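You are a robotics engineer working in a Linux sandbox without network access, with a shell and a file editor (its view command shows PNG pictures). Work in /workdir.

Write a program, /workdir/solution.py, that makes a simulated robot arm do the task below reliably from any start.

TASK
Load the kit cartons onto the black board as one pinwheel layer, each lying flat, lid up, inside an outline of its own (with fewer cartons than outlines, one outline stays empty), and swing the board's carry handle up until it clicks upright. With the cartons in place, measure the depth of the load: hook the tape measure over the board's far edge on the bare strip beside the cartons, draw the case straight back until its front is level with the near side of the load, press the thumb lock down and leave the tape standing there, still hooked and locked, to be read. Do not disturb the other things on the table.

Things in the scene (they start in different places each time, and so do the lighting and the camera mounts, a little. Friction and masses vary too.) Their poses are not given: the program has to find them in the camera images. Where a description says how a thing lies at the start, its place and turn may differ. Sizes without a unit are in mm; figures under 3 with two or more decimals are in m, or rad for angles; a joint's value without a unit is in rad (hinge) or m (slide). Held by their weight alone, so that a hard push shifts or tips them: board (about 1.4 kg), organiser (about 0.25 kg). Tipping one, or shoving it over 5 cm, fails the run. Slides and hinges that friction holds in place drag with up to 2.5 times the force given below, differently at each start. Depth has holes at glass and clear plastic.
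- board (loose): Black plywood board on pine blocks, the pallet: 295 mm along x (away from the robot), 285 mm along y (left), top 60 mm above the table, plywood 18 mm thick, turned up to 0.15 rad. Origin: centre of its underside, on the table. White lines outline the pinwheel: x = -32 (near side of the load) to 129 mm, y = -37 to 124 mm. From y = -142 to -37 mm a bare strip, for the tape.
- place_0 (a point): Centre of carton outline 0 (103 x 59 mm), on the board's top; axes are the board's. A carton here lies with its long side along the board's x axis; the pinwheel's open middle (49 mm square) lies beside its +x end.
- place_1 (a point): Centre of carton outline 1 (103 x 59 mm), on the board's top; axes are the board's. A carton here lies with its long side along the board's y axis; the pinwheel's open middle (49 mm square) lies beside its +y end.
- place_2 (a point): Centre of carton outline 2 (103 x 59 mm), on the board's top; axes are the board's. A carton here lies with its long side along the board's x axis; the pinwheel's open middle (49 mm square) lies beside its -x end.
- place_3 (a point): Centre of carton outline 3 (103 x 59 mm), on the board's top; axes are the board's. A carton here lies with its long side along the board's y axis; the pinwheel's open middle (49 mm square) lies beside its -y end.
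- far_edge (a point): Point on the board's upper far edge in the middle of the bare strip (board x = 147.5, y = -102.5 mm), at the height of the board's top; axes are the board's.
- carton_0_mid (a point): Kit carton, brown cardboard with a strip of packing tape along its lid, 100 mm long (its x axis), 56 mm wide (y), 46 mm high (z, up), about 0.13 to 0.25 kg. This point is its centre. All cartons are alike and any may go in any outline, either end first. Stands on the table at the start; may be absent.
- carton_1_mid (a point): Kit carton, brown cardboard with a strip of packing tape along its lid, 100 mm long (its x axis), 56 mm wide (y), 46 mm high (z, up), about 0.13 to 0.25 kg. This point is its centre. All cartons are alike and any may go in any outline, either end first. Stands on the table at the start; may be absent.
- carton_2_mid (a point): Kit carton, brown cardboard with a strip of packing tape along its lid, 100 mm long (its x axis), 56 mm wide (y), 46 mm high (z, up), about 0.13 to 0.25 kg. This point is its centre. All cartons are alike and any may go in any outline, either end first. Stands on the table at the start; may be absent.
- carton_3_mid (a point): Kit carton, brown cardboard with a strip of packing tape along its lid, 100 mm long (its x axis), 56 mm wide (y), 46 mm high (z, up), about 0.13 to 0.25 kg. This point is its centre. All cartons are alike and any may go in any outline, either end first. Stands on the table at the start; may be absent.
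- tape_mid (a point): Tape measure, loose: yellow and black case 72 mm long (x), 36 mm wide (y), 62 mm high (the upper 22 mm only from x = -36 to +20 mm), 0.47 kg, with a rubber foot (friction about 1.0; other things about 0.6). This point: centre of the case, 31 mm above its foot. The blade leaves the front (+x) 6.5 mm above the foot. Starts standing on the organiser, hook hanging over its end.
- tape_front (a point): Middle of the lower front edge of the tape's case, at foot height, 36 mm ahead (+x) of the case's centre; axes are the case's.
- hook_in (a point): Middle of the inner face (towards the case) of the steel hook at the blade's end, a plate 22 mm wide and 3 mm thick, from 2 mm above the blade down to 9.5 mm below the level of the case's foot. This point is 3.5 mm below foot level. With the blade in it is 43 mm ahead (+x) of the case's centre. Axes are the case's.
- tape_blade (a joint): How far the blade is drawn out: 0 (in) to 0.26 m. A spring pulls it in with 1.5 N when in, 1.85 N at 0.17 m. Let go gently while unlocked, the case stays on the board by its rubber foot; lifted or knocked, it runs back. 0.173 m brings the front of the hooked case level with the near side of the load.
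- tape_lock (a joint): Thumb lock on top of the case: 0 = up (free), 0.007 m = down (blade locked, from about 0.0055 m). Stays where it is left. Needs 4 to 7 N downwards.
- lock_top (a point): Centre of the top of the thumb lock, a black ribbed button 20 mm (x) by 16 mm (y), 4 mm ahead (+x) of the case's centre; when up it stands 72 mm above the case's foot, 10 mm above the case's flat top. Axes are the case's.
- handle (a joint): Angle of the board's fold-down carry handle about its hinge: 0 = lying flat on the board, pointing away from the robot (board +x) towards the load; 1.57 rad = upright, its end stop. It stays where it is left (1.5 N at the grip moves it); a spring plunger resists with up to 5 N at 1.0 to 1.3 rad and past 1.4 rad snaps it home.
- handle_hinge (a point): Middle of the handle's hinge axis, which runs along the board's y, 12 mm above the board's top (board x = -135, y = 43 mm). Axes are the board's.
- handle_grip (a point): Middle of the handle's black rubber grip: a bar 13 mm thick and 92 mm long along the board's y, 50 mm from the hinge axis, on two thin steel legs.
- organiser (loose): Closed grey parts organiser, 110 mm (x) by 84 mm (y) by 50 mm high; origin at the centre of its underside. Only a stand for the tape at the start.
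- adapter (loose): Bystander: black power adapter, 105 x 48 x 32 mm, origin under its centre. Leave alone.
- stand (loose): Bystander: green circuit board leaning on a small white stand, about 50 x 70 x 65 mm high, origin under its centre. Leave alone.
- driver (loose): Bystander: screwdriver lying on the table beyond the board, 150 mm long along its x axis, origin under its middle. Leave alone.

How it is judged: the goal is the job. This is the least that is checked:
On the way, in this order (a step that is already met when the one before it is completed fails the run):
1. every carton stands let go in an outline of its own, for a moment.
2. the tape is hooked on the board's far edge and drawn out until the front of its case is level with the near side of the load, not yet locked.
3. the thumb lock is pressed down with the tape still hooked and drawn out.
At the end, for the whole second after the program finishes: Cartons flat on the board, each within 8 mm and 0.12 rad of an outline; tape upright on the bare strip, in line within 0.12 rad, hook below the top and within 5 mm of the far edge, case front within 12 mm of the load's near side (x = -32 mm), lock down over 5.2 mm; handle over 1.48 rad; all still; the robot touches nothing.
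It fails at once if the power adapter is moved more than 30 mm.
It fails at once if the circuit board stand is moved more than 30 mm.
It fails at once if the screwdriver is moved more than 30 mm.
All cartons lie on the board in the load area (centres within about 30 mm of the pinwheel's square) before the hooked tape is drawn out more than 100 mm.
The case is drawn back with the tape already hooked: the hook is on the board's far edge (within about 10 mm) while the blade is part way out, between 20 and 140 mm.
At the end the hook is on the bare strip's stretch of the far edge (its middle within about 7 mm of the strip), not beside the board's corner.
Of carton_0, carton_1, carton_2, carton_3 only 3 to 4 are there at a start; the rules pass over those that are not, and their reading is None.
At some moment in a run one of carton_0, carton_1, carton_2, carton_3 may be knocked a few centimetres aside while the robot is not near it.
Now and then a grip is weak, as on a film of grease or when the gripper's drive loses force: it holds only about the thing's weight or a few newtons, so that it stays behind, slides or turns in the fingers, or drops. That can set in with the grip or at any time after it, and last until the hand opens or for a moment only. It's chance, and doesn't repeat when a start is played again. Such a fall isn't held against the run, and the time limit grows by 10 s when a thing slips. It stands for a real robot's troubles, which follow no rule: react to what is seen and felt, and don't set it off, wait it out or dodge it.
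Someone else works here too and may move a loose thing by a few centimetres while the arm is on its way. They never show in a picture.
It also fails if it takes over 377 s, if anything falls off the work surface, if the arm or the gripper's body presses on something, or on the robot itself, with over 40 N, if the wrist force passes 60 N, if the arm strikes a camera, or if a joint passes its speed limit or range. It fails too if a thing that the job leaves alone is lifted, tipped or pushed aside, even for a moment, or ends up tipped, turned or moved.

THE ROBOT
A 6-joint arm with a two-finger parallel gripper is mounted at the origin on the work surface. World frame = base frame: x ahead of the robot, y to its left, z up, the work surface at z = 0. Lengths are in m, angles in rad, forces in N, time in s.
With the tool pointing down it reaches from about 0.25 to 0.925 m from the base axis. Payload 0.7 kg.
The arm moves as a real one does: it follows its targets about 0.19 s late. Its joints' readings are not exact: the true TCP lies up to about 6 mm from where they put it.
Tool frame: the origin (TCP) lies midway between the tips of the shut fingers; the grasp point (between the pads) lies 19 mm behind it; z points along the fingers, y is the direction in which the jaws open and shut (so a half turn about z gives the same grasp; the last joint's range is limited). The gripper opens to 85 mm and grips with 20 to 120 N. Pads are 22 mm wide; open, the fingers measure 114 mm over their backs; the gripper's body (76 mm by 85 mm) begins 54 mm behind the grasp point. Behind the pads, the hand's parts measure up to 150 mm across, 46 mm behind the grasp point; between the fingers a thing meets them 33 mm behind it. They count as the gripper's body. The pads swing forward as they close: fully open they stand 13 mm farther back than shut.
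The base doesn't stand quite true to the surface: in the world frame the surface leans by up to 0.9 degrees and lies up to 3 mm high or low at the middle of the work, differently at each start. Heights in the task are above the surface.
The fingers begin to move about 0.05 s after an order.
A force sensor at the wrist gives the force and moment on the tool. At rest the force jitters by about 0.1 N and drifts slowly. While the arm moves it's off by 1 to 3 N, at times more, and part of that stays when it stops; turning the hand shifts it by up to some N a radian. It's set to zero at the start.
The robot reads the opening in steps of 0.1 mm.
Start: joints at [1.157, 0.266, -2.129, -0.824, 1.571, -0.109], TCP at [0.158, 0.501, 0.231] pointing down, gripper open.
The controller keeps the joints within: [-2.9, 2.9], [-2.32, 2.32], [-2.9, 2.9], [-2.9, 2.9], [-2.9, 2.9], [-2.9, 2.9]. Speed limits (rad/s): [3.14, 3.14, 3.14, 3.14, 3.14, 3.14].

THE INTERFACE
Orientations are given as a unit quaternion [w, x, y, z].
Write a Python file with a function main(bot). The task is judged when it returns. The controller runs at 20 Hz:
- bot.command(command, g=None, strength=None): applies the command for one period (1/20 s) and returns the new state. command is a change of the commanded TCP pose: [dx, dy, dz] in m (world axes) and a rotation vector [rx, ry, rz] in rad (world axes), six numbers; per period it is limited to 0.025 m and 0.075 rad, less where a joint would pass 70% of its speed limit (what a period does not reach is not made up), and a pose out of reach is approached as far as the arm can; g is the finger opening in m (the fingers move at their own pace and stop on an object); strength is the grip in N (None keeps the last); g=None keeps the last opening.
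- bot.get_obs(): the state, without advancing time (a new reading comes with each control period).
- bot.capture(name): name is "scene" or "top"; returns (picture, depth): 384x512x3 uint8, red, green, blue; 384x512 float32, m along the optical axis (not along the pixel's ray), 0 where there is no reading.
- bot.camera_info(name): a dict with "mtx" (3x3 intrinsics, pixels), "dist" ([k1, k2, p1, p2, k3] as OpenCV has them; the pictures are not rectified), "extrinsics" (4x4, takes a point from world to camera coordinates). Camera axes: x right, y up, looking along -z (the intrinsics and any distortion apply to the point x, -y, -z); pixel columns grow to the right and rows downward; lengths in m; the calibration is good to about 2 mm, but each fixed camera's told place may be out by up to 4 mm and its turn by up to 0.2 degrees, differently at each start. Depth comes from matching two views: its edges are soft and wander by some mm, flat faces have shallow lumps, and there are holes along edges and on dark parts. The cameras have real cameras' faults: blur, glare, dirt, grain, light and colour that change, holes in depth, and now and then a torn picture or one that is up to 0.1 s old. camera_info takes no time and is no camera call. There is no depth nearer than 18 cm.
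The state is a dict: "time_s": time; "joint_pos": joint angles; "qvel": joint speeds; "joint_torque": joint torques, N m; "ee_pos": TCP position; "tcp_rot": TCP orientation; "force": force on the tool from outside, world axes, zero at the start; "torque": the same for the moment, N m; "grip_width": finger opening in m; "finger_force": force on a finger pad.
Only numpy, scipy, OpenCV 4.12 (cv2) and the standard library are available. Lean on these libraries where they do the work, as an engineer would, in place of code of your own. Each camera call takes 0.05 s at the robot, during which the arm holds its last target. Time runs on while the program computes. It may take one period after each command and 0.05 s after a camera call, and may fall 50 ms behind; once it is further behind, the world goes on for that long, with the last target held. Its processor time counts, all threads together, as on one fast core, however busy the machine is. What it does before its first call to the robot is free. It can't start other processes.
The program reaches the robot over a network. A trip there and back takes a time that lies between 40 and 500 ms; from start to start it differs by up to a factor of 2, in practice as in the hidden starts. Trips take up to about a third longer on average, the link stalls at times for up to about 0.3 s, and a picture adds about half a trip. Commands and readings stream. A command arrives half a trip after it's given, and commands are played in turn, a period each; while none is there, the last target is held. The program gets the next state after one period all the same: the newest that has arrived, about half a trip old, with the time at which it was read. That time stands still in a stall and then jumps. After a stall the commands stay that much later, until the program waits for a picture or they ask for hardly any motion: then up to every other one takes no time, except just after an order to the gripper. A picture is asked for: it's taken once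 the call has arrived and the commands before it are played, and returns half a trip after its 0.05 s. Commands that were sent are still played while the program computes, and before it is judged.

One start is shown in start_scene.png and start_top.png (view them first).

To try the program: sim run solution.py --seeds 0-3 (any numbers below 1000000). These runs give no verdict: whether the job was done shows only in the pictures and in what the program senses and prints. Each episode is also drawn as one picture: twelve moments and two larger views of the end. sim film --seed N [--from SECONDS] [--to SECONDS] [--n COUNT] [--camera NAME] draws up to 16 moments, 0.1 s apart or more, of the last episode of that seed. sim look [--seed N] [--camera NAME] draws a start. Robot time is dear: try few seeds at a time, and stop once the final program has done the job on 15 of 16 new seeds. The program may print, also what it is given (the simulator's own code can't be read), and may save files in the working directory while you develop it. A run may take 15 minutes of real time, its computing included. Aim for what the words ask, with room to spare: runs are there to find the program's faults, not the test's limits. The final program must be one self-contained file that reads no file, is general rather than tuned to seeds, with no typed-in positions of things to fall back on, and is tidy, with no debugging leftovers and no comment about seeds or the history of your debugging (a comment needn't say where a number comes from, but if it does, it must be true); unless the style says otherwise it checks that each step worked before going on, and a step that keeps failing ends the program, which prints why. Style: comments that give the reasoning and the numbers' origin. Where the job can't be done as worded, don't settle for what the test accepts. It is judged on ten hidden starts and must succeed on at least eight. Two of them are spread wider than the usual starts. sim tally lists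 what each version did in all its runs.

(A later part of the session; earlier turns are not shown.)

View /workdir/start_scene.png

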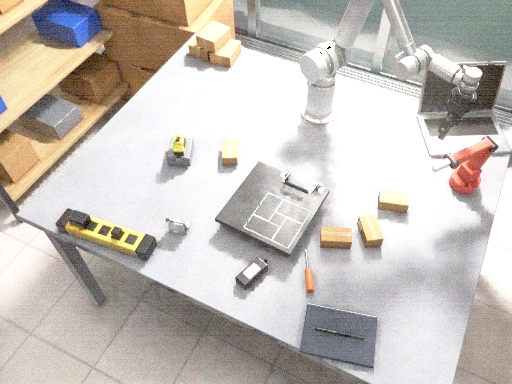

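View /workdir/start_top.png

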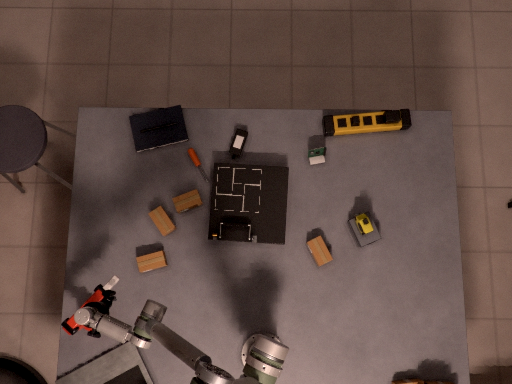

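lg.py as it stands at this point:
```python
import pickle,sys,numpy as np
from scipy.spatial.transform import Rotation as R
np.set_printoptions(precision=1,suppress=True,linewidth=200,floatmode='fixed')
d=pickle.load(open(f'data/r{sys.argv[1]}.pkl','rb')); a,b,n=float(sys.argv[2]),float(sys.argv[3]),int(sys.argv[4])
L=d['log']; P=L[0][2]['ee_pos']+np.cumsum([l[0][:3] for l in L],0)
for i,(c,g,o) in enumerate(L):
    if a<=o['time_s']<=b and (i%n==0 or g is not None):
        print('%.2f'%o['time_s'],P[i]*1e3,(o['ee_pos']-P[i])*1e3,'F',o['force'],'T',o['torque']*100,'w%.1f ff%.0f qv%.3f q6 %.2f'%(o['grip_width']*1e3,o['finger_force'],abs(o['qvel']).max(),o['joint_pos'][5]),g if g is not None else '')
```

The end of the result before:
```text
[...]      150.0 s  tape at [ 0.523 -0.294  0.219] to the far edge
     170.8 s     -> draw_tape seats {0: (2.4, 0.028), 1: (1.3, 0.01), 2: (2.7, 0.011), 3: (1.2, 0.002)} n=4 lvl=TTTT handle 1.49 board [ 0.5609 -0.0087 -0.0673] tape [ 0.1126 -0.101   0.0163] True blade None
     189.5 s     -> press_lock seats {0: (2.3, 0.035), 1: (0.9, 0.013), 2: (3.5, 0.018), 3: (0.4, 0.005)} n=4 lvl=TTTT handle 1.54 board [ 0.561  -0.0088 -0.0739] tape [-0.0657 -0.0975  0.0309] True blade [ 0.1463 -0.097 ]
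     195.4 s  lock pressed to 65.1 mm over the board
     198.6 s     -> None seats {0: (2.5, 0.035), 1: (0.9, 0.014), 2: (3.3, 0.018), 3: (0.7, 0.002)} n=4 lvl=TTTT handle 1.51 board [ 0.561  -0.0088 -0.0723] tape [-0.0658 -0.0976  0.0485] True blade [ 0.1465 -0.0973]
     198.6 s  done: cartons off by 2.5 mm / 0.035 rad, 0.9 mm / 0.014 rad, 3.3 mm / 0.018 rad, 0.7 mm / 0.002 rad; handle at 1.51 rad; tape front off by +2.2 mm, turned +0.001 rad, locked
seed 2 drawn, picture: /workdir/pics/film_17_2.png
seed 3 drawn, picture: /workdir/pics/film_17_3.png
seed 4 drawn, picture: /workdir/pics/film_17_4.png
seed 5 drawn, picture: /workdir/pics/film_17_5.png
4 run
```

```bash
cd /workdir; python3 lg.py 28212 97.5 100.3 3; echo; python3 lg.py 28212 110 112.8 3; echo; python3 lg.py 28212 141 150 5; echo;  python3 lg.py 28212 179 186.5 5; cat > pk.py <<'E'
import pickle,sys,numpy as np
from scipy.ndimage import label
for tag in sys.argv[1:]:
    L=pickle.load(open(f'data/r{tag}.pkl','rb'))['log']; t=np.array([l[2]['time_s'] for l in L]); f=np.array([l[2]['force'][2] for l in L])
    lab,n=label(f>14); print(tag,[(float(t[lab==k][0].round(1)),int(f[lab==k].max())) for k in range(1,n+1)])
E
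python3 pk.py 53586 28212 4844 61143
```

```text
97.53 [ 658.3 -243.9   10.0] [-0.9  0.6 11.6] F [ 0.4 -0.7  0.3] T [-2.5  0.2 -0.7] w85.0 ff0 qv0.036 q6 -0.86 
97.67 [ 658.3 -243.9   10.0] [-0.6  0.5  6.4] F [ 0.8 -0.6  0.0] T [-2.7  1.0 -0.8] w85.0 ff0 qv0.095 q6 -0.86 
97.83 [ 658.3 -243.9   10.0] [-0.6  0.6  1.1] F [ 0.6 -0.9 -0.6] T [-2.2  1.3 -0.6] w85.0 ff0 qv0.030 q6 -0.86 
97.92 [ 658.3 -243.9   10.0] [-0.3  0.5  0.5] F [ 1.0 -1.3 -0.5] T [-1.8  0.6 -1.0] w85.0 ff0 qv0.013 q6 -0.86 0.0
97.97 [ 658.3 -243.9   10.0] [-0.1  0.4  0.5] F [ 1.0 -1.1 -0.1] T [-2.4 -0.8 -1.2] w85.0 ff0 qv0.010 q6 -0.86 
98.12 [ 658.3 -243.9   10.0] [0.1 0.3 0.7] F [ 0.9 -1.3 -0.3] T [-3.1  0.1 -1.9] w73.9 ff0 qv0.003 q6 -0.86 
98.28 [ 658.3 -243.9   10.0] [0.8 0.2 1.2] F [ 5.9 -1.7  1.9] T [  3.4 -42.3  -3.4] w55.3 ff55 qv0.051 q6 -0.86 
98.42 [ 658.3 -243.9   10.0] [0.9 0.1 1.2] F [ 1.1 -1.2  0.5] T [ 2.2  3.8 -1.5] w55.3 ff55 qv0.003 q6 -0.86 
98.58 [ 658.1 -243.9   18.4] [ 1.0  0.2 -7.4] F [ 0.5 -0.8  0.4] T [2.5 0.5 0.4] w55.9 ff7 qv0.003 q6 -0.86 
98.72 [ 657.8 -244.0   39.8] [  0.9   0.4 -29.1] F [ 1.6 -2.4  0.3] T [-31.5 -19.1  -1.2] w55.9 ff6 qv0.064 q6 -0.86 
98.88 [ 657.4 -244.1   68.0] [  0.6   0.9 -49.7] F [-0.3 -1.3 -2.1] T [13.7  7.9 -0.8] w55.9 ff4 qv0.223 q6 -0.86 
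99.03 [ 656.9 -244.2   97.3] [  2.5   0.3 -54.6] F [ 0.1 -1.4 -0.2] T [ 0.2  0.2 -0.5] w53.7 ff0 qv0.341 q6 -0.86 
99.17 [ 656.5 -244.3  121.6] [  2.3   0.6 -50.9] F [ 0.7 -1.5 -1.1] T [-2.9  0.7 -1.3] w30.5 ff0 qv0.372 q6 -0.86 
99.33 [ 656.3 -244.3  135.0] [ -0.0   1.8 -38.1] F [-0.3 -0.9 -0.2] T [-1.8  1.7 -1.0] w6.4 ff0 qv0.356 q6 -0.86 
99.47 [ 656.3 -244.3  136.0] [ -0.1   1.9 -16.0] F [-0.6 -1.1  0.2] T [-2.1  1.7 -1.0] w0.0 ff0 qv0.257 q6 -0.86 
99.62 [ 656.3 -244.3  136.0] [ 0.4  1.6 -3.4] F [-0.1 -1.8  0.2] T [-2.8  1.5 -0.8] w0.0 ff0 qv0.095 q6 -0.86 
99.78 [ 656.3 -244.3  136.0] [ 0.2  1.7 -0.9] F [ 0.4 -1.3 -0.1] T [-3.4  0.8 -1.9] w0.0 ff0 qv0.023 q6 -0.86 
99.92 [ 656.3 -244.3  136.0] [ 0.3  1.7 -0.4] F [ 0.7 -1.4 -0.1] T [-3.0 -0.1 -1.0] w0.0 ff0 qv0.003 q6 -0.86 
100.08 [ 656.3 -244.3  136.0] [0.4 1.6 0.0] F [ 0.4 -1.3 -0.5] T [-2.5  0.8 -1.9] w0.0 ff0 qv0.005 q6 -0.86 
100.22 [ 656.1 -244.3  145.6] [ 0.7  1.6 -9.3] F [ 0.2 -1.3 -0.4] T [-2.9  1.5 -0.9] w0.0 ff0 qv0.004 q6 -0.86 

110.13 [ 658.4 -243.7   10.0] [-0.6  0.6  4.0] F [ 0.6 -1.5 -0.5] T [-2.0  0.1 -0.7] w85.0 ff0 qv0.080 q6 -0.88 
110.28 [ 658.4 -243.7   10.0] [-0.5  0.5  0.6] F [ 0.3 -1.1 -0.0] T [-1.5  0.5 -0.7] w85.0 ff0 qv0.018 q6 -0.88 
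110.33 [ 658.4 -243.7   10.0] [-0.3  0.5  0.5] F [ 0.6 -1.2 -0.3] T [-2.2  0.2 -1.0] w85.0 ff0 qv0.013 q6 -0.88 0.0
110.43 [ 658.4 -243.7   10.0] [-0.0  0.3  0.6] F [ 0.7 -1.3 -0.1] T [-2.4  0.4 -1.2] w85.0 ff0 qv0.005 q6 -0.88 
110.58 [ 658.4 -243.7   10.0] [0.1 0.3 0.7] F [ 0.6 -1.3 -0.2] T [-1.8  0.5 -0.7] w67.0 ff0 qv0.002 q6 -0.88 
110.73 [ 658.4 -243.7   10.0] [0.9 0.1 1.2] F [ 1.1 -1.5 -0.1] T [-2.7  8.4 -0.5] w55.3 ff55 qv0.004 q6 -0.88 
110.88 [ 658.4 -243.7   11.0] [0.9 0.1 0.2] F [ 0.8 -1.6  0.5] T [ 0.0  4.8 -5.2] w55.3 ff55 qv0.004 q6 -0.88 
111.03 [ 658.2 -243.8   24.4] [  1.0   0.2 -13.4] F [ 0.4 -0.9  0.4] T [ 3.2  5.5 -0.3] w55.8 ff12 qv0.002 q6 -0.88 
111.18 [ 657.8 -243.8   48.7] [  0.5   0.7 -37.9] F [ 0.6 -1.6 -1.4] T [-15.0 -11.1  -0.4] w55.8 ff12 qv0.109 q6 -0.88 
111.33 [ 657.4 -243.9   78.0] [  0.9   0.8 -60.1] F [-0.0 -1.4 -1.8] T [ 8.0  6.6 -1.2] w55.8 ff9 qv0.178 q6 -0.88 
111.48 [ 656.9 -244.0  106.2] [  2.4   0.4 -67.3] F [ 0.8 -0.7 -0.6] T [ 0.1  1.7 -1.0] w55.4 ff11 qv0.320 q6 -0.88 
111.63 [ 656.6 -244.1  127.5] [  2.5   0.6 -61.0] F [ 0.3 -0.0 -1.1] T [-2.3  0.1 -0.6] w33.3 ff0 qv0.369 q6 -0.88 
111.78 [ 656.4 -244.1  136.0] [  0.1   1.8 -43.0] F [-0.0 -0.5 -0.2] T [-1.5  1.5 -0.6] w9.2 ff0 qv0.375 q6 -0.88 
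111.93 [ 656.4 -244.1  136.0] [ -0.3   2.0 -18.9] F [ 0.4 -1.7 -0.1] T [-3.1  0.8 -0.9] w0.0 ff0 qv0.276 q6 -0.88 
112.08 [ 656.4 -244.1  136.0] [ 0.3  1.7 -4.3] F [-0.1 -1.4 -0.1] T [-1.8  1.2 -0.6] w0.0 ff0 qv0.117 q6 -0.88 
112.23 [ 656.4 -244.1  136.0] [ 0.2  1.8 -1.0] F [ 0.4 -1.0 -0.5] T [-2.6  1.0 -1.4] w0.0 ff0 qv0.028 q6 -0.88 
112.38 [ 656.4 -244.1  136.0] [ 0.2  1.7 -0.5] F [ 0.4 -1.1 -0.5] T [-2.3  0.9 -1.4] w0.0 ff0 qv0.009 q6 -0.88 
112.53 [ 656.4 -244.1  136.0] [ 0.4  1.6 -0.0] F [ 0.4 -1.1 -0.2] T [-2.2  0.2 -1.2] w0.0 ff0 qv0.004 q6 -0.88 
112.68 [ 656.4 -244.1  140.6] [ 0.6  1.6 -4.4] F [ 0.6 -0.9 -0.2] T [-2.4  0.4 -0.8] w0.0 ff0 qv0.002 q6 -0.88 

141.02 [467.8  19.8  74.5] [0.2 0.3 4.1] F [-0.2  0.3 -0.1] T [-1.0  2.0  0.8] w34.0 ff0 qv0.036 q6 -1.68 
141.27 [467.9  19.8  71.9] [0.1 0.3 3.9] F [-0.3  0.4 -0.1] T [-0.1  1.9  0.6] w34.0 ff0 qv0.039 q6 -1.68 
141.52 [467.9  19.8  69.0] [0.1 0.3 3.9] F [-0.5  0.8 -0.4] T [0.4 1.6 0.3] w34.0 ff0 qv0.042 q6 -1.68 
141.77 [468.0  19.8  66.0] [0.1 0.2 4.0] F [-0.4  0.4  0.1] T [-0.7  1.8  0.8] w34.0 ff0 qv0.045 q6 -1.67 
142.02 [468.0  19.8  63.1] [0.1 0.2 3.9] F [-0.2  1.0 -0.2] T [-0.4  1.3  0.4] w34.0 ff0 qv0.038 q6 -1.67 
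142.27 [468.1  19.8  60.1] [0.1 0.2 3.9] F [-0.1  0.3 -0.3] T [0.6 1.8 0.7] w34.0 ff0 qv0.044 q6 -1.67 
142.52 [468.1  19.8  58.8] [0.1 0.2 2.4] F [-0.6  0.1 -0.5] T [-0.9  1.8  1.1] w34.0 ff0 qv0.044 q6 -1.67 
142.67 [468.1  19.8  58.8] [0.0 0.2 0.9] F [-0.1  0.1 -0.2] T [-1.1  1.5 -0.1] w34.0 ff0 qv0.019 q6 -1.67 0.0
142.77 [468.1  19.8  58.8] [0.1 0.2 0.6] F [-0.2 -0.0 -0.2] T [-0.7  1.6 -0.1] w34.0 ff0 qv0.007 q6 -1.67 
143.02 [468.1  19.8  58.8] [-0.9  0.3  0.1] F [ 0.6  0.1 -1.6] T [ -3.3 -17.6 -13.4] w12.1 ff20 qv0.005 q6 -1.67 
143.27 [468.0  19.8  61.2] [-0.9  0.3 -2.3] F [ 0.6  0.1 -1.6] T [ -3.5 -17.4 -13.6] w12.1 ff20 qv0.003 q6 -1.67 
143.52 [467.2  19.8  67.2] [-0.2  0.4 -8.1] F [ 5.1 -1.9 -3.7] T [-44.6 -95.1 -14.1] w12.1 ff20 qv0.064 q6 -1.67 
143.77 [465.7  19.7  73.1] [ 0.7  0.4 -8.4] F [ 0.7 -3.0 -5.7] T [-54.9 -34.2 -15.7] w12.1 ff20 qv0.097 q6 -1.67 
144.02 [463.6  19.6  78.8] [ 2.0  0.6 -7.4] F [-6.4 -0.3 -7.5] T [-10.2 100.2 -14.3] w12.1 ff20 qv0.088 q6 -1.67 
144.27 [460.7  19.6  84.1] [ 3.1  0.8 -6.9] F [-5.4 -1.4 -7.8] T [-29.9  81.1 -15.2] w12.1 ff19 qv0.074 q6 -1.67 
144.52 [457.2  19.5  89.1] [ 4.1  1.1 -5.7] F [-3.7 -1.8 -7.7] T [-40.0  67.6 -17.1] w12.1 ff20 qv0.086 q6 -1.68 
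144.77 [453.2  19.4  93.6] [ 5.0  1.5 -4.7] F [-2.9 -2.2 -8.5] T [-47.7  51.8 -19.9] w12.0 ff20 qv0.074 q6 -1.68 
145.02 [450.5  19.3  96.1] [ 4.1  1.5 -2.3] F [-1.2  0.7 -6.9] T [ -2.5  10.9 -19.1] w12.0 ff19 qv0.071 q6 -1.68 
145.27 [450.5  19.3  96.1] [1.4 1.3 0.9] F [ 0.5  4.5 -5.4] T [ 79.6 -21.2 -14.8] w12.0 ff19 qv0.015 q6 -1.68 
145.42 [450.5  19.3  96.1] [1.1 1.0 1.0] F [ 1.5  4.5 -5.0] T [ 75.4 -43.0 -11.3] w12.0 ff19 qv0.004 q6 -1.68 0.034
145.52 [450.5  19.3  96.1] [1.0 0.9 1.1] F [ 2.0  4.8 -4.9] T [ 78.2 -58.1 -18.1] w10.5 ff58 qv0.007 q6 -1.68 
145.77 [450.2  19.3  96.1] [ 0.7 -0.2  1.0] F [-0.4  0.2 -0.5] T [-1.0  1.8 -0.2] w34.0 ff0 qv0.002 q6 -1.68 
146.02 [444.5  19.2  96.0] [ 5.7 -0.1  0.8] F [-0.0  0.1 -0.3] T [-0.3  0.7  0.6] w34.0 ff0 qv0.023 q6 -1.68 
146.27 [440.0  19.1  95.9] [5.0 0.4 0.0] F [-0.5  0.5 -1.0] T [-1.3  1.6  0.6] w34.0 ff0 qv0.074 q6 -1.68 
146.52 [440.0  19.1  95.9] [0.9 0.1 0.5] F [ 1.5  0.8 -1.3] T [  2.7 -32.8  -1.1] w34.0 ff1 qv0.031 q6 -1.68 
146.77 [437.1  19.0  98.1] [ 3.5  0.2 -1.5] F [ 2.3  0.9 -0.3] T [  2.4 -47.1  -1.0] w34.0 ff1 qv0.003 q6 -1.68 
147.02 [432.0  18.9 101.4] [ 6.5  0.3 -2.7] F [ 2.7  0.5 -0.3] T [ -0.0 -57.6  -2.5] w34.0 ff2 qv0.055 q6 -1.68 
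147.27 [426.6  18.7 104.1] [ 7.6  0.3 -1.7] F [4.4 0.5 1.5] T [  0.6 -90.5  -4.4] w34.0 ff2 qv0.055 q6 -1.68 
147.52 [420.8  18.6 106.0] [ 8.7  0.3 -0.6] F [7.3 0.1 4.5] T [   3.2 -141.0   -6.1] w34.0 ff4 qv0.049 q6 -1.68 
147.77 [414.9  18.5 107.3] [ 7.3  0.4 -0.8] F [3.6 0.3 2.3] T [  0.3 -77.1  -2.8] w34.0 ff2 qv0.073 q6 -1.69 
148.02 [408.8  18.3 107.8] [ 6.3  0.6 -0.8] F [1.2 1.1 0.4] T [  3.7 -28.7  -1.3] w34.0 ff1 qv0.067 q6 -1.69 
148.27 [408.8  18.3 107.8] [1.0 0.4 0.1] F [1.1 0.7 0.4] T [  5.0 -21.1  -0.7] w34.0 ff1 qv0.038 q6 -1.69 
148.52 [415.1  18.5 107.9] [-6.3  0.2  0.2] F [ 0.7  0.8 -0.3] T [ 10.0 -17.1   0.3] w34.0 ff1 qv0.003 q6 -1.69 
148.77 [417.3  18.5 108.0] [-6.3 -0.0  0.1] F [-0.1  0.5 -0.4] T [-0.5  1.2  1.2] w34.0 ff0 qv0.073 q6 -1.69 
149.02 [417.3  18.5 108.0] [-1.2 -0.5  1.0] F [-0.4  0.2  0.0] T [-0.7  1.2 -0.5] w34.0 ff0 qv0.039 q6 -1.69 
149.27 [417.0  18.5 124.0] [  0.4  -0.6 -14.9] F [-0.2  0.2 -0.0] T [-0.9  1.5  0.1] w34.0 ff0 qv0.017 q6 -1.69 
149.52 [416.5  18.4 160.3] [ -0.3  -0.4 -41.8] F [-0.4  0.4 -1.3] T [-0.8  0.6  0.7] w34.0 ff0 qv0.510 q6 -1.69 
149.77 [411.0  17.6 170.8] [  5.8   0.4 -19.1] F [-0.2 -0.1 -0.4] T [-0.1  1.6  0.4] w34.0 ff0 qv0.557 q6 -1.69 

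179.04 [ 674.3 -120.4   89.6] [ 0.8 -0.0 -1.7] F [-3.0 -2.1  8.6] T [12.8 80.0  5.9] w35.2 ff78 qv0.004 q6 -0.33 
179.29 [ 674.3 -120.4   89.6] [ 0.7 -0.0 -1.7] F [-1.5 -2.6  9.3] T [ 3.8 51.2  4.0] w35.2 ff78 qv0.003 q6 -0.33 
179.54 [ 674.3 -120.4   89.6] [ 0.7 -0.0 -1.7] F [-0.9 -2.8  9.6] T [ 0.3 39.2  4.0] w35.2 ff79 qv0.005 q6 -0.33 
179.79 [ 674.3 -120.4   89.6] [ 0.7 -0.0 -1.7] F [-0.9 -2.9  9.6] T [-0.5 38.0  4.3] w35.2 ff79 qv0.003 q6 -0.33 
180.04 [ 674.3 -120.4   89.6] [ 0.7 -0.0 -1.7] F [-0.8 -2.7  9.7] T [-0.2 37.9  4.1] w35.2 ff79 qv0.003 q6 -0.33 
180.29 [ 672.2 -120.5   89.6] [ 2.8  0.0 -1.7] F [-0.8 -2.8  9.7] T [ 0.1 37.3  3.7] w35.2 ff79 qv0.003 q6 -0.33 
180.54 [ 666.3 -120.6   89.5] [ 8.1  0.3 -1.5] F [ 5.7 -3.3  4.4] T [-26.6 -88.1  -4.9] w35.2 ff78 qv0.036 q6 -0.33 
180.79 [ 657.2 -120.8   89.4] [10.6  2.5 -1.5] F [ 4.1 -3.0  1.7] T [-14.7 -70.6  -5.7] w35.2 ff78 qv0.105 q6 -0.33 
181.04 [ 645.4 -121.1   89.2] [12.8  3.6 -1.4] F [ 3.2 -0.7 -3.7] T [ 12.7 -52.6   0.4] w35.2 ff79 qv0.128 q6 -0.33 
181.29 [ 631.4 -121.5   88.9] [15.6  1.7 -0.6] F [ 1.4 -1.2 -5.0] T [ 11.3 -32.3   0.5] w35.2 ff79 qv0.153 q6 -0.33 
181.54 [ 615.8 -121.9   88.7] [18.3  0.9  0.5] F [ 2.9 -1.6 -4.8] T [ 10.1 -32.7   1.0] w35.2 ff79 qv0.180 q6 -0.34 
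181.79 [ 599.1 -122.3   88.4] [19.9  0.8  0.8] F [ 2.5 -0.9 -5.3] T [ 11.9 -31.5   2.6] w35.2 ff79 qv0.194 q6 -0.34 
182.04 [ 581.8 -122.7   88.1] [20.8  0.8  0.9] F [ 2.2 -1.0 -5.6] T [ 16.1 -33.3   5.2] w35.2 ff79 qv0.206 q6 -0.34 
182.29 [ 564.6 -123.1   87.9] [20.9  0.8  0.9] F [ 2.4 -0.2 -5.7] T [ 17.7 -34.1   7.6] w35.2 ff79 qv0.209 q6 -0.35 
182.54 [ 547.9 -123.5   87.6] [20.3  0.7  0.9] F [ 2.5 -0.8 -5.1] T [ 18.7 -34.9   8.8] w35.2 ff79 qv0.200 q6 -0.35 
182.79 [ 532.3 -123.9   87.4] [19.1  0.7  0.9] F [ 2.5 -0.7 -5.3] T [ 17.7 -35.7  10.8] w35.2 ff79 qv0.188 q6 -0.36 
183.04 [ 518.3 -124.3   87.1] [17.3  0.6  0.9] F [ 2.8 -1.1 -4.7] T [ 17.5 -37.7  14.8] w35.1 ff79 qv0.174 q6 -0.37 
183.29 [ 506.5 -124.6   86.9] [14.8  0.5  0.8] F [ 1.8 -1.4 -4.7] T [ 18.4 -39.5  17.4] w35.1 ff79 qv0.151 q6 -0.37 
183.54 [ 497.3 -124.8   86.8] [11.7  0.5  0.8] F [ 2.2 -1.0 -5.0] T [ 19.8 -39.8  19.5] w35.1 ff79 qv0.128 q6 -0.38 
183.79 [ 491.5 -124.9   86.7] [7.9 0.4 0.7] F [ 2.5 -0.1 -4.5] T [ 18.9 -40.4  20.3] w35.1 ff79 qv0.094 q6 -0.38 
184.04 [ 489.4 -125.0   86.7] [3.4 0.3 0.6] F [ 2.2 -0.2 -4.8] T [ 19.3 -40.4  20.7] w35.1 ff79 qv0.051 q6 -0.39 
184.29 [ 489.4 -125.0   86.7] [0.6 0.3 0.5] F [ 2.3 -0.5 -4.9] T [ 19.0 -40.7  20.6] w35.1 ff79 qv0.011 q6 -0.39 
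184.54 [ 489.4 -125.0   85.2] [0.2 0.3 2.0] F [ 2.6 -0.6 -4.8] T [ 18.3 -40.5  20.4] w35.1 ff79 qv0.003 q6 -0.39 
184.79 [ 489.4 -125.0   84.7] [0.4 0.1 2.9] F [ 2.7 -0.9 -5.7] T [ 10.1 -23.0  12.5] w35.1 ff79 qv0.026 q6 -0.39 
185.04 [ 489.4 -125.0   84.7] [0.8 0.0 2.5] F [ 2.4 -1.3 -4.6] T [  2.6 -42.1   4.8] w35.1 ff80 qv0.019 q6 -0.39 
185.29 [ 489.5 -125.0   83.5] [0.4 0.1 2.3] F [ 2.6 -1.6 -4.2] T [  0.1 -51.8   2.5] w35.1 ff80 qv0.006 q6 -0.39 
185.54 [ 489.5 -125.0   82.6] [0.5 0.2 2.4] F [-2.3  1.0  7.4] T [65.0 67.3  3.6] w35.1 ff81 qv0.023 q6 -0.39 
185.64 [ 489.4 -125.0   84.5] [0.6 0.2 0.5] F [-5.6  1.8 13.3] T [ 96.1 132.1   4.3] w35.1 ff82 qv0.020 q6 -0.39 0.062
185.79 [ 489.4 -125.0   84.5] [0.5 0.1 0.4] F [-0.1 -1.2  0.0] T [-0.7  2.2 -1.2] w38.7 ff0 qv0.008 q6 -0.39 
186.04 [ 489.4 -125.0   89.2] [-0.3  0.3 -5.1] F [ 0.6 -1.3 -0.1] T [-2.3 -0.3 -1.1] w62.0 ff0 qv0.013 q6 -0.39 
186.29 [ 488.8 -125.1  127.6] [ -1.8   1.2 -42.2] F [ 0.2 -1.7 -0.9] T [-3.1 -0.6 -1.5] w62.0 ff0 qv0.222 q6 -0.39 
53586 [(10.6, 19), (18.1, 21), (30.7, 17), (41.1, 28), (44.1, 24), (55.4, 32), (76.2, 24), (84.6, 14), (110.0, 27), (120.1, 17), (140.6, 15), (193.5, 14), (202.3, 35)]
28212 [(10.8, 19), (34.4, 18), (50.6, 20), (83.7, 16), (158.7, 18), (178.6, 15), (185.7, 15), (194.4, 30)]
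4844 [(10.5, 18), (40.7, 15), (51.2, 22), (81.7, 14), (133.8, 14), (142.7, 29)]
61143 [(11.5, 19), (28.5, 19), (49.9, 18), (73.5, 18), (93.4, 19), (104.4, 14), (107.2, 23), (129.7, 18), (178.3, 14), (185.7, 14), (195.1, 30)]
```

```bash
cd /workdir; python3 lg.py 53586 151 156.5 4; echo; python3 lg.py 4844 92 96.5 4; echo; python3 lg.py 61143 141 146.5 4; sim film --seed 3 --from 143 --to 146 --n 6 --camera scene
```

```text
151.14 [467.4 108.7  71.8] [-1.2  0.5 -0.1] F [-14.2   4.3  -3.2] T [ 55.4 184.8  -5.6] w17.1 ff6 qv0.079 q6 1.80 
151.34 [467.4 108.7  71.8] [-2.6  0.5 -0.8] F [-6.0  4.5 -0.8] T [ 55.6  36.5 -16.5] w12.1 ff20 qv0.003 q6 1.80 
151.54 [466.6 108.7  75.3] [-1.8  0.5 -4.3] F [-6.9  4.5 -2.0] T [ 53.4  51.9 -16.0] w12.1 ff20 qv0.003 q6 1.80 
151.74 [465.2 108.9  79.9] [-0.4  0.3 -8.9] F [-6.8  4.5 -4.1] T [ 54.3  52.1 -17.8] w12.1 ff20 qv0.027 q6 1.80 
151.94 [463.3 109.0  84.4] [ 0.7  0.1 -9.6] F [-7.8  5.0 -8.5] T [ 60.8  57.3 -13.8] w12.1 ff20 qv0.088 q6 1.80 
152.14 [461.1 109.3  88.6] [ 3.1 -0.2 -8.5] F [-9.5  4.5 -7.5] T [ 47.0  92.1 -13.4] w12.1 ff20 qv0.076 q6 1.80 
152.34 [458.4 109.5  92.7] [ 5.6 -0.4 -7.4] F [-6.8  2.4 -7.8] T [ 25.7  52.0 -13.5] w12.1 ff20 qv0.081 q6 1.80 
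152.54 [455.4 109.9  96.4] [ 5.3 -0.4 -6.1] F [-7.1  3.0 -7.8] T [ 25.3  59.5 -12.9] w12.1 ff19 qv0.086 q6 1.80 
152.74 [452.0 110.2  99.8] [ 5.6 -0.4 -4.9] F [-6.0  2.8 -8.8] T [ 22.2  35.3 -13.5] w12.1 ff19 qv0.073 q6 1.80 
152.94 [451.1 110.3 100.6] [ 3.2 -0.1 -2.0] F [-5.3  2.7 -8.6] T [ 20.6  14.5 -14.5] w12.1 ff19 qv0.065 q6 1.81 
153.14 [451.1 110.3 100.6] [0.9 0.2 0.4] F [-4.8  2.2 -8.9] T [ 16.3   7.7 -14.9] w12.1 ff19 qv0.015 q6 1.81 0.034
153.34 [451.1 110.3 100.6] [0.7 0.2 1.0] F [-2.3  0.9  1.1] T [ -2.9 -10.1  -1.1] w20.2 ff0 qv0.015 q6 1.81 
153.54 [450.2 110.5 100.6] [1.7 0.1 1.4] F [-3.5  0.9  0.0] T [-1.6 -2.9 -0.6] w34.0 ff0 qv0.003 q6 1.81 
153.74 [445.2 111.1 100.6] [ 6.7 -0.6  1.4] F [-3.2  1.0 -0.0] T [-2.1 -4.9 -0.2] w34.0 ff0 qv0.004 q6 1.81 
153.94 [440.9 111.6 100.6] [ 7.1 -0.8  0.3] F [-3.4  1.0 -0.4] T [-2.2 -3.1 -0.5] w34.0 ff0 qv0.067 q6 1.81 
154.14 [440.7 111.6 100.6] [ 2.4 -0.1  0.3] F [-3.6  1.8 -0.3] T [-1.5 -1.7 -0.6] w34.0 ff0 qv0.051 q6 1.81 
154.34 [439.8 111.8 101.4] [ 1.4  0.0 -0.3] F [-3.5  1.3 -0.1] T [-3.0 -3.3 -1.0] w34.0 ff0 qv0.009 q6 1.81 
154.54 [435.9 112.2 104.3] [ 4.8 -0.3 -3.1] F [-3.3  1.2 -0.5] T [-1.8 -3.6 -0.6] w34.0 ff0 qv0.017 q6 1.81 
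154.74 [431.8 112.7 106.8] [ 7.1 -0.4 -2.9] F [-2.0  1.3 -0.9] T [ -8.1 -33.3  -3.0] w34.0 ff1 qv0.059 q6 1.81 
154.94 [427.4 113.2 108.9] [ 8.0 -0.5 -2.0] F [0.0 1.0 0.4] T [-20.4 -69.4  -5.6] w34.0 ff2 qv0.059 q6 1.82 
155.14 [422.9 113.7 110.6] [ 8.9 -0.6 -0.9] F [ 2.7 -0.5  3.6] T [ -39.1 -120.6   -9.1] w34.0 ff3 qv0.051 q6 1.82 
155.34 [418.2 114.3 111.8] [ 9.7 -0.7  0.1] F [ 3.5 -0.0  4.8] T [ -28.0 -138.7   -8.1] w34.0 ff4 qv0.050 q6 1.82 
155.54 [413.5 114.9 112.6] [ 8.1 -0.7 -0.3] F [0.4 0.6 2.4] T [-13.3 -76.7  -4.9] w34.0 ff2 qv0.068 q6 1.82 
155.74 [409.9 115.3 112.9] [ 5.3 -0.5 -0.8] F [-2.1  0.8  0.8] T [ -4.6 -28.2  -2.6] w34.0 ff1 qv0.065 q6 1.83 
155.94 [409.9 115.3 112.9] [ 1.0  0.1 -0.1] F [-2.5  1.3  0.6] T [ -5.5 -20.3  -2.7] w34.0 ff0 qv0.039 q6 1.83 
156.14 [414.1 114.8 112.9] [-4.3  0.8  0.1] F [-3.0  1.1 -0.2] T [ -6.7 -13.8  -2.6] w34.0 ff0 qv0.006 q6 1.83 
156.34 [418.3 114.3 113.0] [-8.6  1.3  0.1] F [-3.0  1.3 -0.4] T [ -4.3 -11.8  -1.8] w34.0 ff0 qv0.003 q6 1.83 

92.10 [498.1  98.9  84.9] [ 0.2  0.3 -9.0] F [-2.0  4.3 -3.0] T [ 79.4  42.1 -13.9] w12.1 ff20 qv0.012 q6 -1.35 
92.30 [496.1  99.2  89.4] [  1.3  -0.2 -10.3] F [-2.5  3.3 -7.8] T [65.8 36.6 -8.5] w12.1 ff20 qv0.075 q6 -1.35 
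92.51 [493.6  99.5  93.7] [ 3.5 -0.6 -9.3] F [-3.0  3.2 -8.1] T [61.7 43.1 -9.2] w12.1 ff20 qv0.067 q6 -1.35 
92.70 [490.8  99.9  97.8] [ 5.4 -1.0 -8.6] F [-2.7  3.0 -8.4] T [58.2 44.5 -8.3] w12.1 ff19 qv0.066 q6 -1.35 
92.90 [487.6 100.4 101.5] [ 5.5 -1.0 -6.9] F [-2.5  1.5 -8.6] T [35.8 34.7 -7.1] w12.1 ff19 qv0.090 q6 -1.35 
93.11 [484.9 100.7 104.1] [ 4.8 -0.8 -4.2] F [-1.7  0.1 -8.2] T [ 8.0 34.3 -7.6] w12.0 ff19 qv0.073 q6 -1.35 
93.30 [484.9 100.7 104.1] [ 1.6 -0.3 -0.6] F [-0.4 -1.2 -9.2] T [-13.6  -0.2  -8.1] w12.0 ff19 qv0.046 q6 -1.35 
93.45 [484.9 100.7 104.1] [ 0.6 -0.1  0.4] F [-0.7 -1.6 -9.0] T [-21.0   7.4  -7.9] w12.0 ff19 qv0.007 q6 -1.35 0.034
93.50 [484.9 100.7 104.1] [ 0.5 -0.1  0.5] F [-0.4 -1.7 -8.9] T [-27.9   3.1  -9.1] w12.0 ff19 qv0.005 q6 -1.35 
93.71 [484.9 100.7 104.1] [0.7 0.2 1.4] F [ 0.6 -0.6 -0.1] T [-2.5 -1.7  0.7] w28.9 ff0 qv0.009 q6 -1.35 
93.90 [483.0 101.0 104.1] [2.7 0.0 1.5] F [ 0.6 -0.4  0.0] T [-1.4 -2.3 -0.4] w34.0 ff0 qv0.003 q6 -1.35 
94.11 [477.6 101.7 104.2] [ 7.4 -0.5  1.2] F [ 1.2 -0.4  0.2] T [-0.9 -4.3  0.4] w34.0 ff0 qv0.034 q6 -1.35 
94.31 [474.5 102.1 104.2] [ 5.8 -0.5  0.1] F [ 0.6  0.2 -0.2] T [-0.4 -2.3  0.0] w34.0 ff0 qv0.070 q6 -1.34 
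94.50 [474.5 102.1 104.2] [1.6 0.1 0.4] F [ 1.1 -0.4  0.2] T [-1.3 -2.0  0.8] w34.0 ff0 qv0.037 q6 -1.34 
94.70 [472.7 102.4 105.8] [ 2.2  0.0 -1.1] F [ 0.8 -0.2  0.2] T [-1.1 -3.3  0.6] w34.0 ff0 qv0.004 q6 -1.34 
94.90 [468.8 102.9 108.7] [ 5.3 -0.4 -3.4] F [ 1.3 -0.5 -0.1] T [-1.0 -5.1  0.7] w34.0 ff0 qv0.033 q6 -1.34 
95.11 [464.7 103.5 111.2] [ 7.1 -0.6 -2.7] F [ 2.8 -1.4 -1.3] T [-14.9 -36.9  -1.1] w34.0 ff1 qv0.061 q6 -1.34 
95.30 [460.3 104.1 113.2] [ 8.1 -0.7 -1.8] F [ 4.5 -2.5  1.6] T [-30.4 -78.3  -3.7] w34.0 ff2 qv0.053 q6 -1.34 
95.50 [455.8 104.7 114.9] [ 9.0 -0.8 -0.7] F [ 7.2 -3.6  3.4] T [ -50.7 -122.2   -4.9] w34.0 ff3 qv0.052 q6 -1.34 
95.71 [451.1 105.3 116.0] [ 9.6 -0.9  0.4] F [ 7.9 -2.9  5.2] T [ -37.9 -146.3   -4.8] w34.0 ff4 qv0.051 q6 -1.33 
95.91 [446.4 106.0 116.7] [ 7.7 -0.7 -0.3] F [ 5.2 -0.6  2.2] T [ -4.7 -70.8  -1.2] w34.0 ff2 qv0.074 q6 -1.33 
96.10 [444.0 106.3 116.9] [ 4.2 -0.4 -0.6] F [ 2.3 -0.9  0.8] T [ -5.0 -29.0   0.2] w34.0 ff1 qv0.060 q6 -1.33 
96.30 [444.0 106.3 116.9] [0.5 0.2 0.0] F [ 2.1 -0.8  0.6] T [ -5.9 -22.8  -0.0] w34.0 ff1 qv0.027 q6 -1.33 

141.07 [481.3  35.1  64.7] [-0.9  0.5 -2.3] F [ 3.3 -4.5 -1.0] T [-18.9 -24.3 -34.5] w12.0 ff21 qv0.004 q6 1.59 
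141.27 [480.8  35.1  69.5] [-0.4  0.5 -7.2] F [ 3.2 -4.4 -0.9] T [-18.0 -24.1 -34.6] w12.0 ff21 qv0.004 q6 1.59 
141.47 [479.9  35.1  74.3] [ 0.3  0.5 -9.6] F [ 7.3 -5.1 -5.5] T [ -31.4 -110.6  -36.4] w12.0 ff21 qv0.081 q6 1.59 
141.67 [478.5  35.1  78.9] [ 1.2  0.5 -8.8] F [ 4.5 -6.3 -5.5] T [-47.2 -53.2 -36.2] w12.0 ff20 qv0.093 q6 1.59 
141.87 [476.7  35.2  83.4] [ 2.1  0.5 -8.1] F [-3.8 -6.2 -8.2] T [-53.4  82.6 -33.3] w12.0 ff20 qv0.079 q6 1.59 
142.07 [474.4  35.3  87.7] [ 3.2  0.4 -7.6] F [-1.4 -7.0 -8.3] T [-62.2  43.9 -34.7] w12.0 ff20 qv0.079 q6 1.59 
142.27 [471.7  35.4  91.8] [ 4.1  0.3 -6.9] F [-0.7 -7.5 -9.0] T [-66.1  38.1 -36.4] w12.0 ff19 qv0.080 q6 1.59 
142.47 [468.7  35.6  95.6] [ 5.0  0.2 -5.9] F [-0.5 -7.3 -9.2] T [-68.8  18.9 -35.0] w12.0 ff20 qv0.075 q6 1.59 
142.67 [465.3  35.8  99.0] [ 5.7  0.2 -5.2] F [-0.4 -7.1 -8.7] T [-71.4  29.4 -34.9] w12.0 ff19 qv0.071 q6 1.59 
142.87 [464.4  35.9  99.8] [ 3.7  0.3 -2.1] F [ 2.0 -7.6 -8.5] T [-73.1 -13.4 -37.9] w12.0 ff19 qv0.070 q6 1.59 
143.07 [464.4  35.9  99.8] [1.4 0.4 0.6] F [ 3.5 -7.3 -7.8] T [-69.8 -34.0 -37.4] w12.0 ff20 qv0.021 q6 1.59 
143.12 [464.4  35.9  99.8] [1.2 0.4 0.8] F [ 3.8 -7.4 -8.0] T [-69.4 -46.2 -36.7] w12.0 ff20 qv0.010 q6 1.59 0.034
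143.27 [464.4  35.9  99.8] [1.1 0.4 1.1] F [ 3.3 -7.5 -7.2] T [-71.8 -35.4 -39.7] w11.0 ff42 qv0.012 q6 1.59 
143.47 [464.2  35.9  99.8] [1.4 0.4 1.4] F [ 2.8 -5.6 -0.2] T [-36.6 -16.0 -25.1] w34.0 ff0 qv0.002 q6 1.59 
143.67 [459.9  36.2  99.8] [5.1 0.2 1.2] F [ 2.7 -5.9 -0.1] T [-36.4 -16.1 -26.3] w34.0 ff0 qv0.005 q6 1.59 
143.87 [454.9  36.6  99.9] [ 7.0 -0.0 -0.1] F [ 2.9 -5.6  0.2] T [-36.7 -17.2 -25.6] w34.0 ff0 qv0.056 q6 1.59 
144.06 [453.9  36.6  99.9] [3.7 0.1 0.0] F [ 2.9 -5.9  0.1] T [-36.5 -14.4 -25.0] w34.0 ff0 qv0.067 q6 1.59 
144.27 [453.9  36.6  99.9] [0.9 0.3 0.5] F [ 4.9 -5.8 -1.5] T [-36.9 -53.3 -27.6] w34.0 ff1 qv0.025 q6 1.59 
144.47 [451.1  36.8 102.2] [ 3.5  0.1 -1.6] F [ 5.7 -5.6 -0.9] T [-36.2 -66.7 -28.2] w34.0 ff1 qv0.005 q6 1.59 
144.67 [447.1  37.0 104.9] [ 6.5 -0.1 -3.4] F [ 6.5 -5.6 -0.8] T [-35.1 -78.5 -29.2] w34.0 ff2 qv0.044 q6 1.59 
144.87 [442.9  37.3 107.3] [ 7.8 -0.2 -2.7] F [ 6.4 -5.4  0.1] T [-30.5 -87.4 -29.3] w34.0 ff2 qv0.057 q6 1.59 
145.07 [438.4  37.6 109.2] [ 8.7 -0.3 -1.8] F [ 8.9 -5.2  2.0] T [ -26.6 -127.8  -29.6] w34.0 ff3 qv0.055 q6 1.59 
145.27 [433.8  37.9 110.7] [ 9.7 -0.5 -0.6] F [ 9.9 -5.4  4.0] T [ -31.0 -162.8  -31.3] w34.0 ff4 qv0.052 q6 1.59 
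145.47 [429.1  38.3 111.7] [10.4 -0.6  0.5] F [ 9.9 -6.7  3.8] T [ -48.7 -149.3  -32.3] w34.0 ff3 qv0.070 q6 1.59 
145.67 [424.3  38.6 112.2] [ 7.9 -0.6 -0.6] F [ 5.9 -6.3  1.9] T [-43.7 -80.9 -29.4] w34.0 ff2 qv0.080 q6 1.59 
145.87 [423.1  38.7 112.3] [ 3.6 -0.4 -0.4] F [ 4.6 -5.7  1.9] T [-35.9 -47.5 -28.2] w34.0 ff1 qv0.069 q6 1.59 
146.07 [423.1  38.7 112.3] [ 0.3 -0.2  0.1] F [ 4.0 -5.7  0.8] T [-31.3 -44.8 -27.3] w34.0 ff1 qv0.019 q6 1.59 
146.27 [429.3  38.2 112.3] [-6.4  0.3  0.2] F [ 4.1 -5.4  0.1] T [-30.5 -39.9 -26.7] w34.0 ff1 qv0.006 q6 1.59 
146.47 [431.5  38.1 112.3] [-8.3  0.4  0.2] F [ 2.2 -5.7 -0.0] T [-34.9 -14.6 -25.6] w34.0 ff0 qv0.069 q6 1.59 
picture: /workdir/pics/part_1_3.png
```

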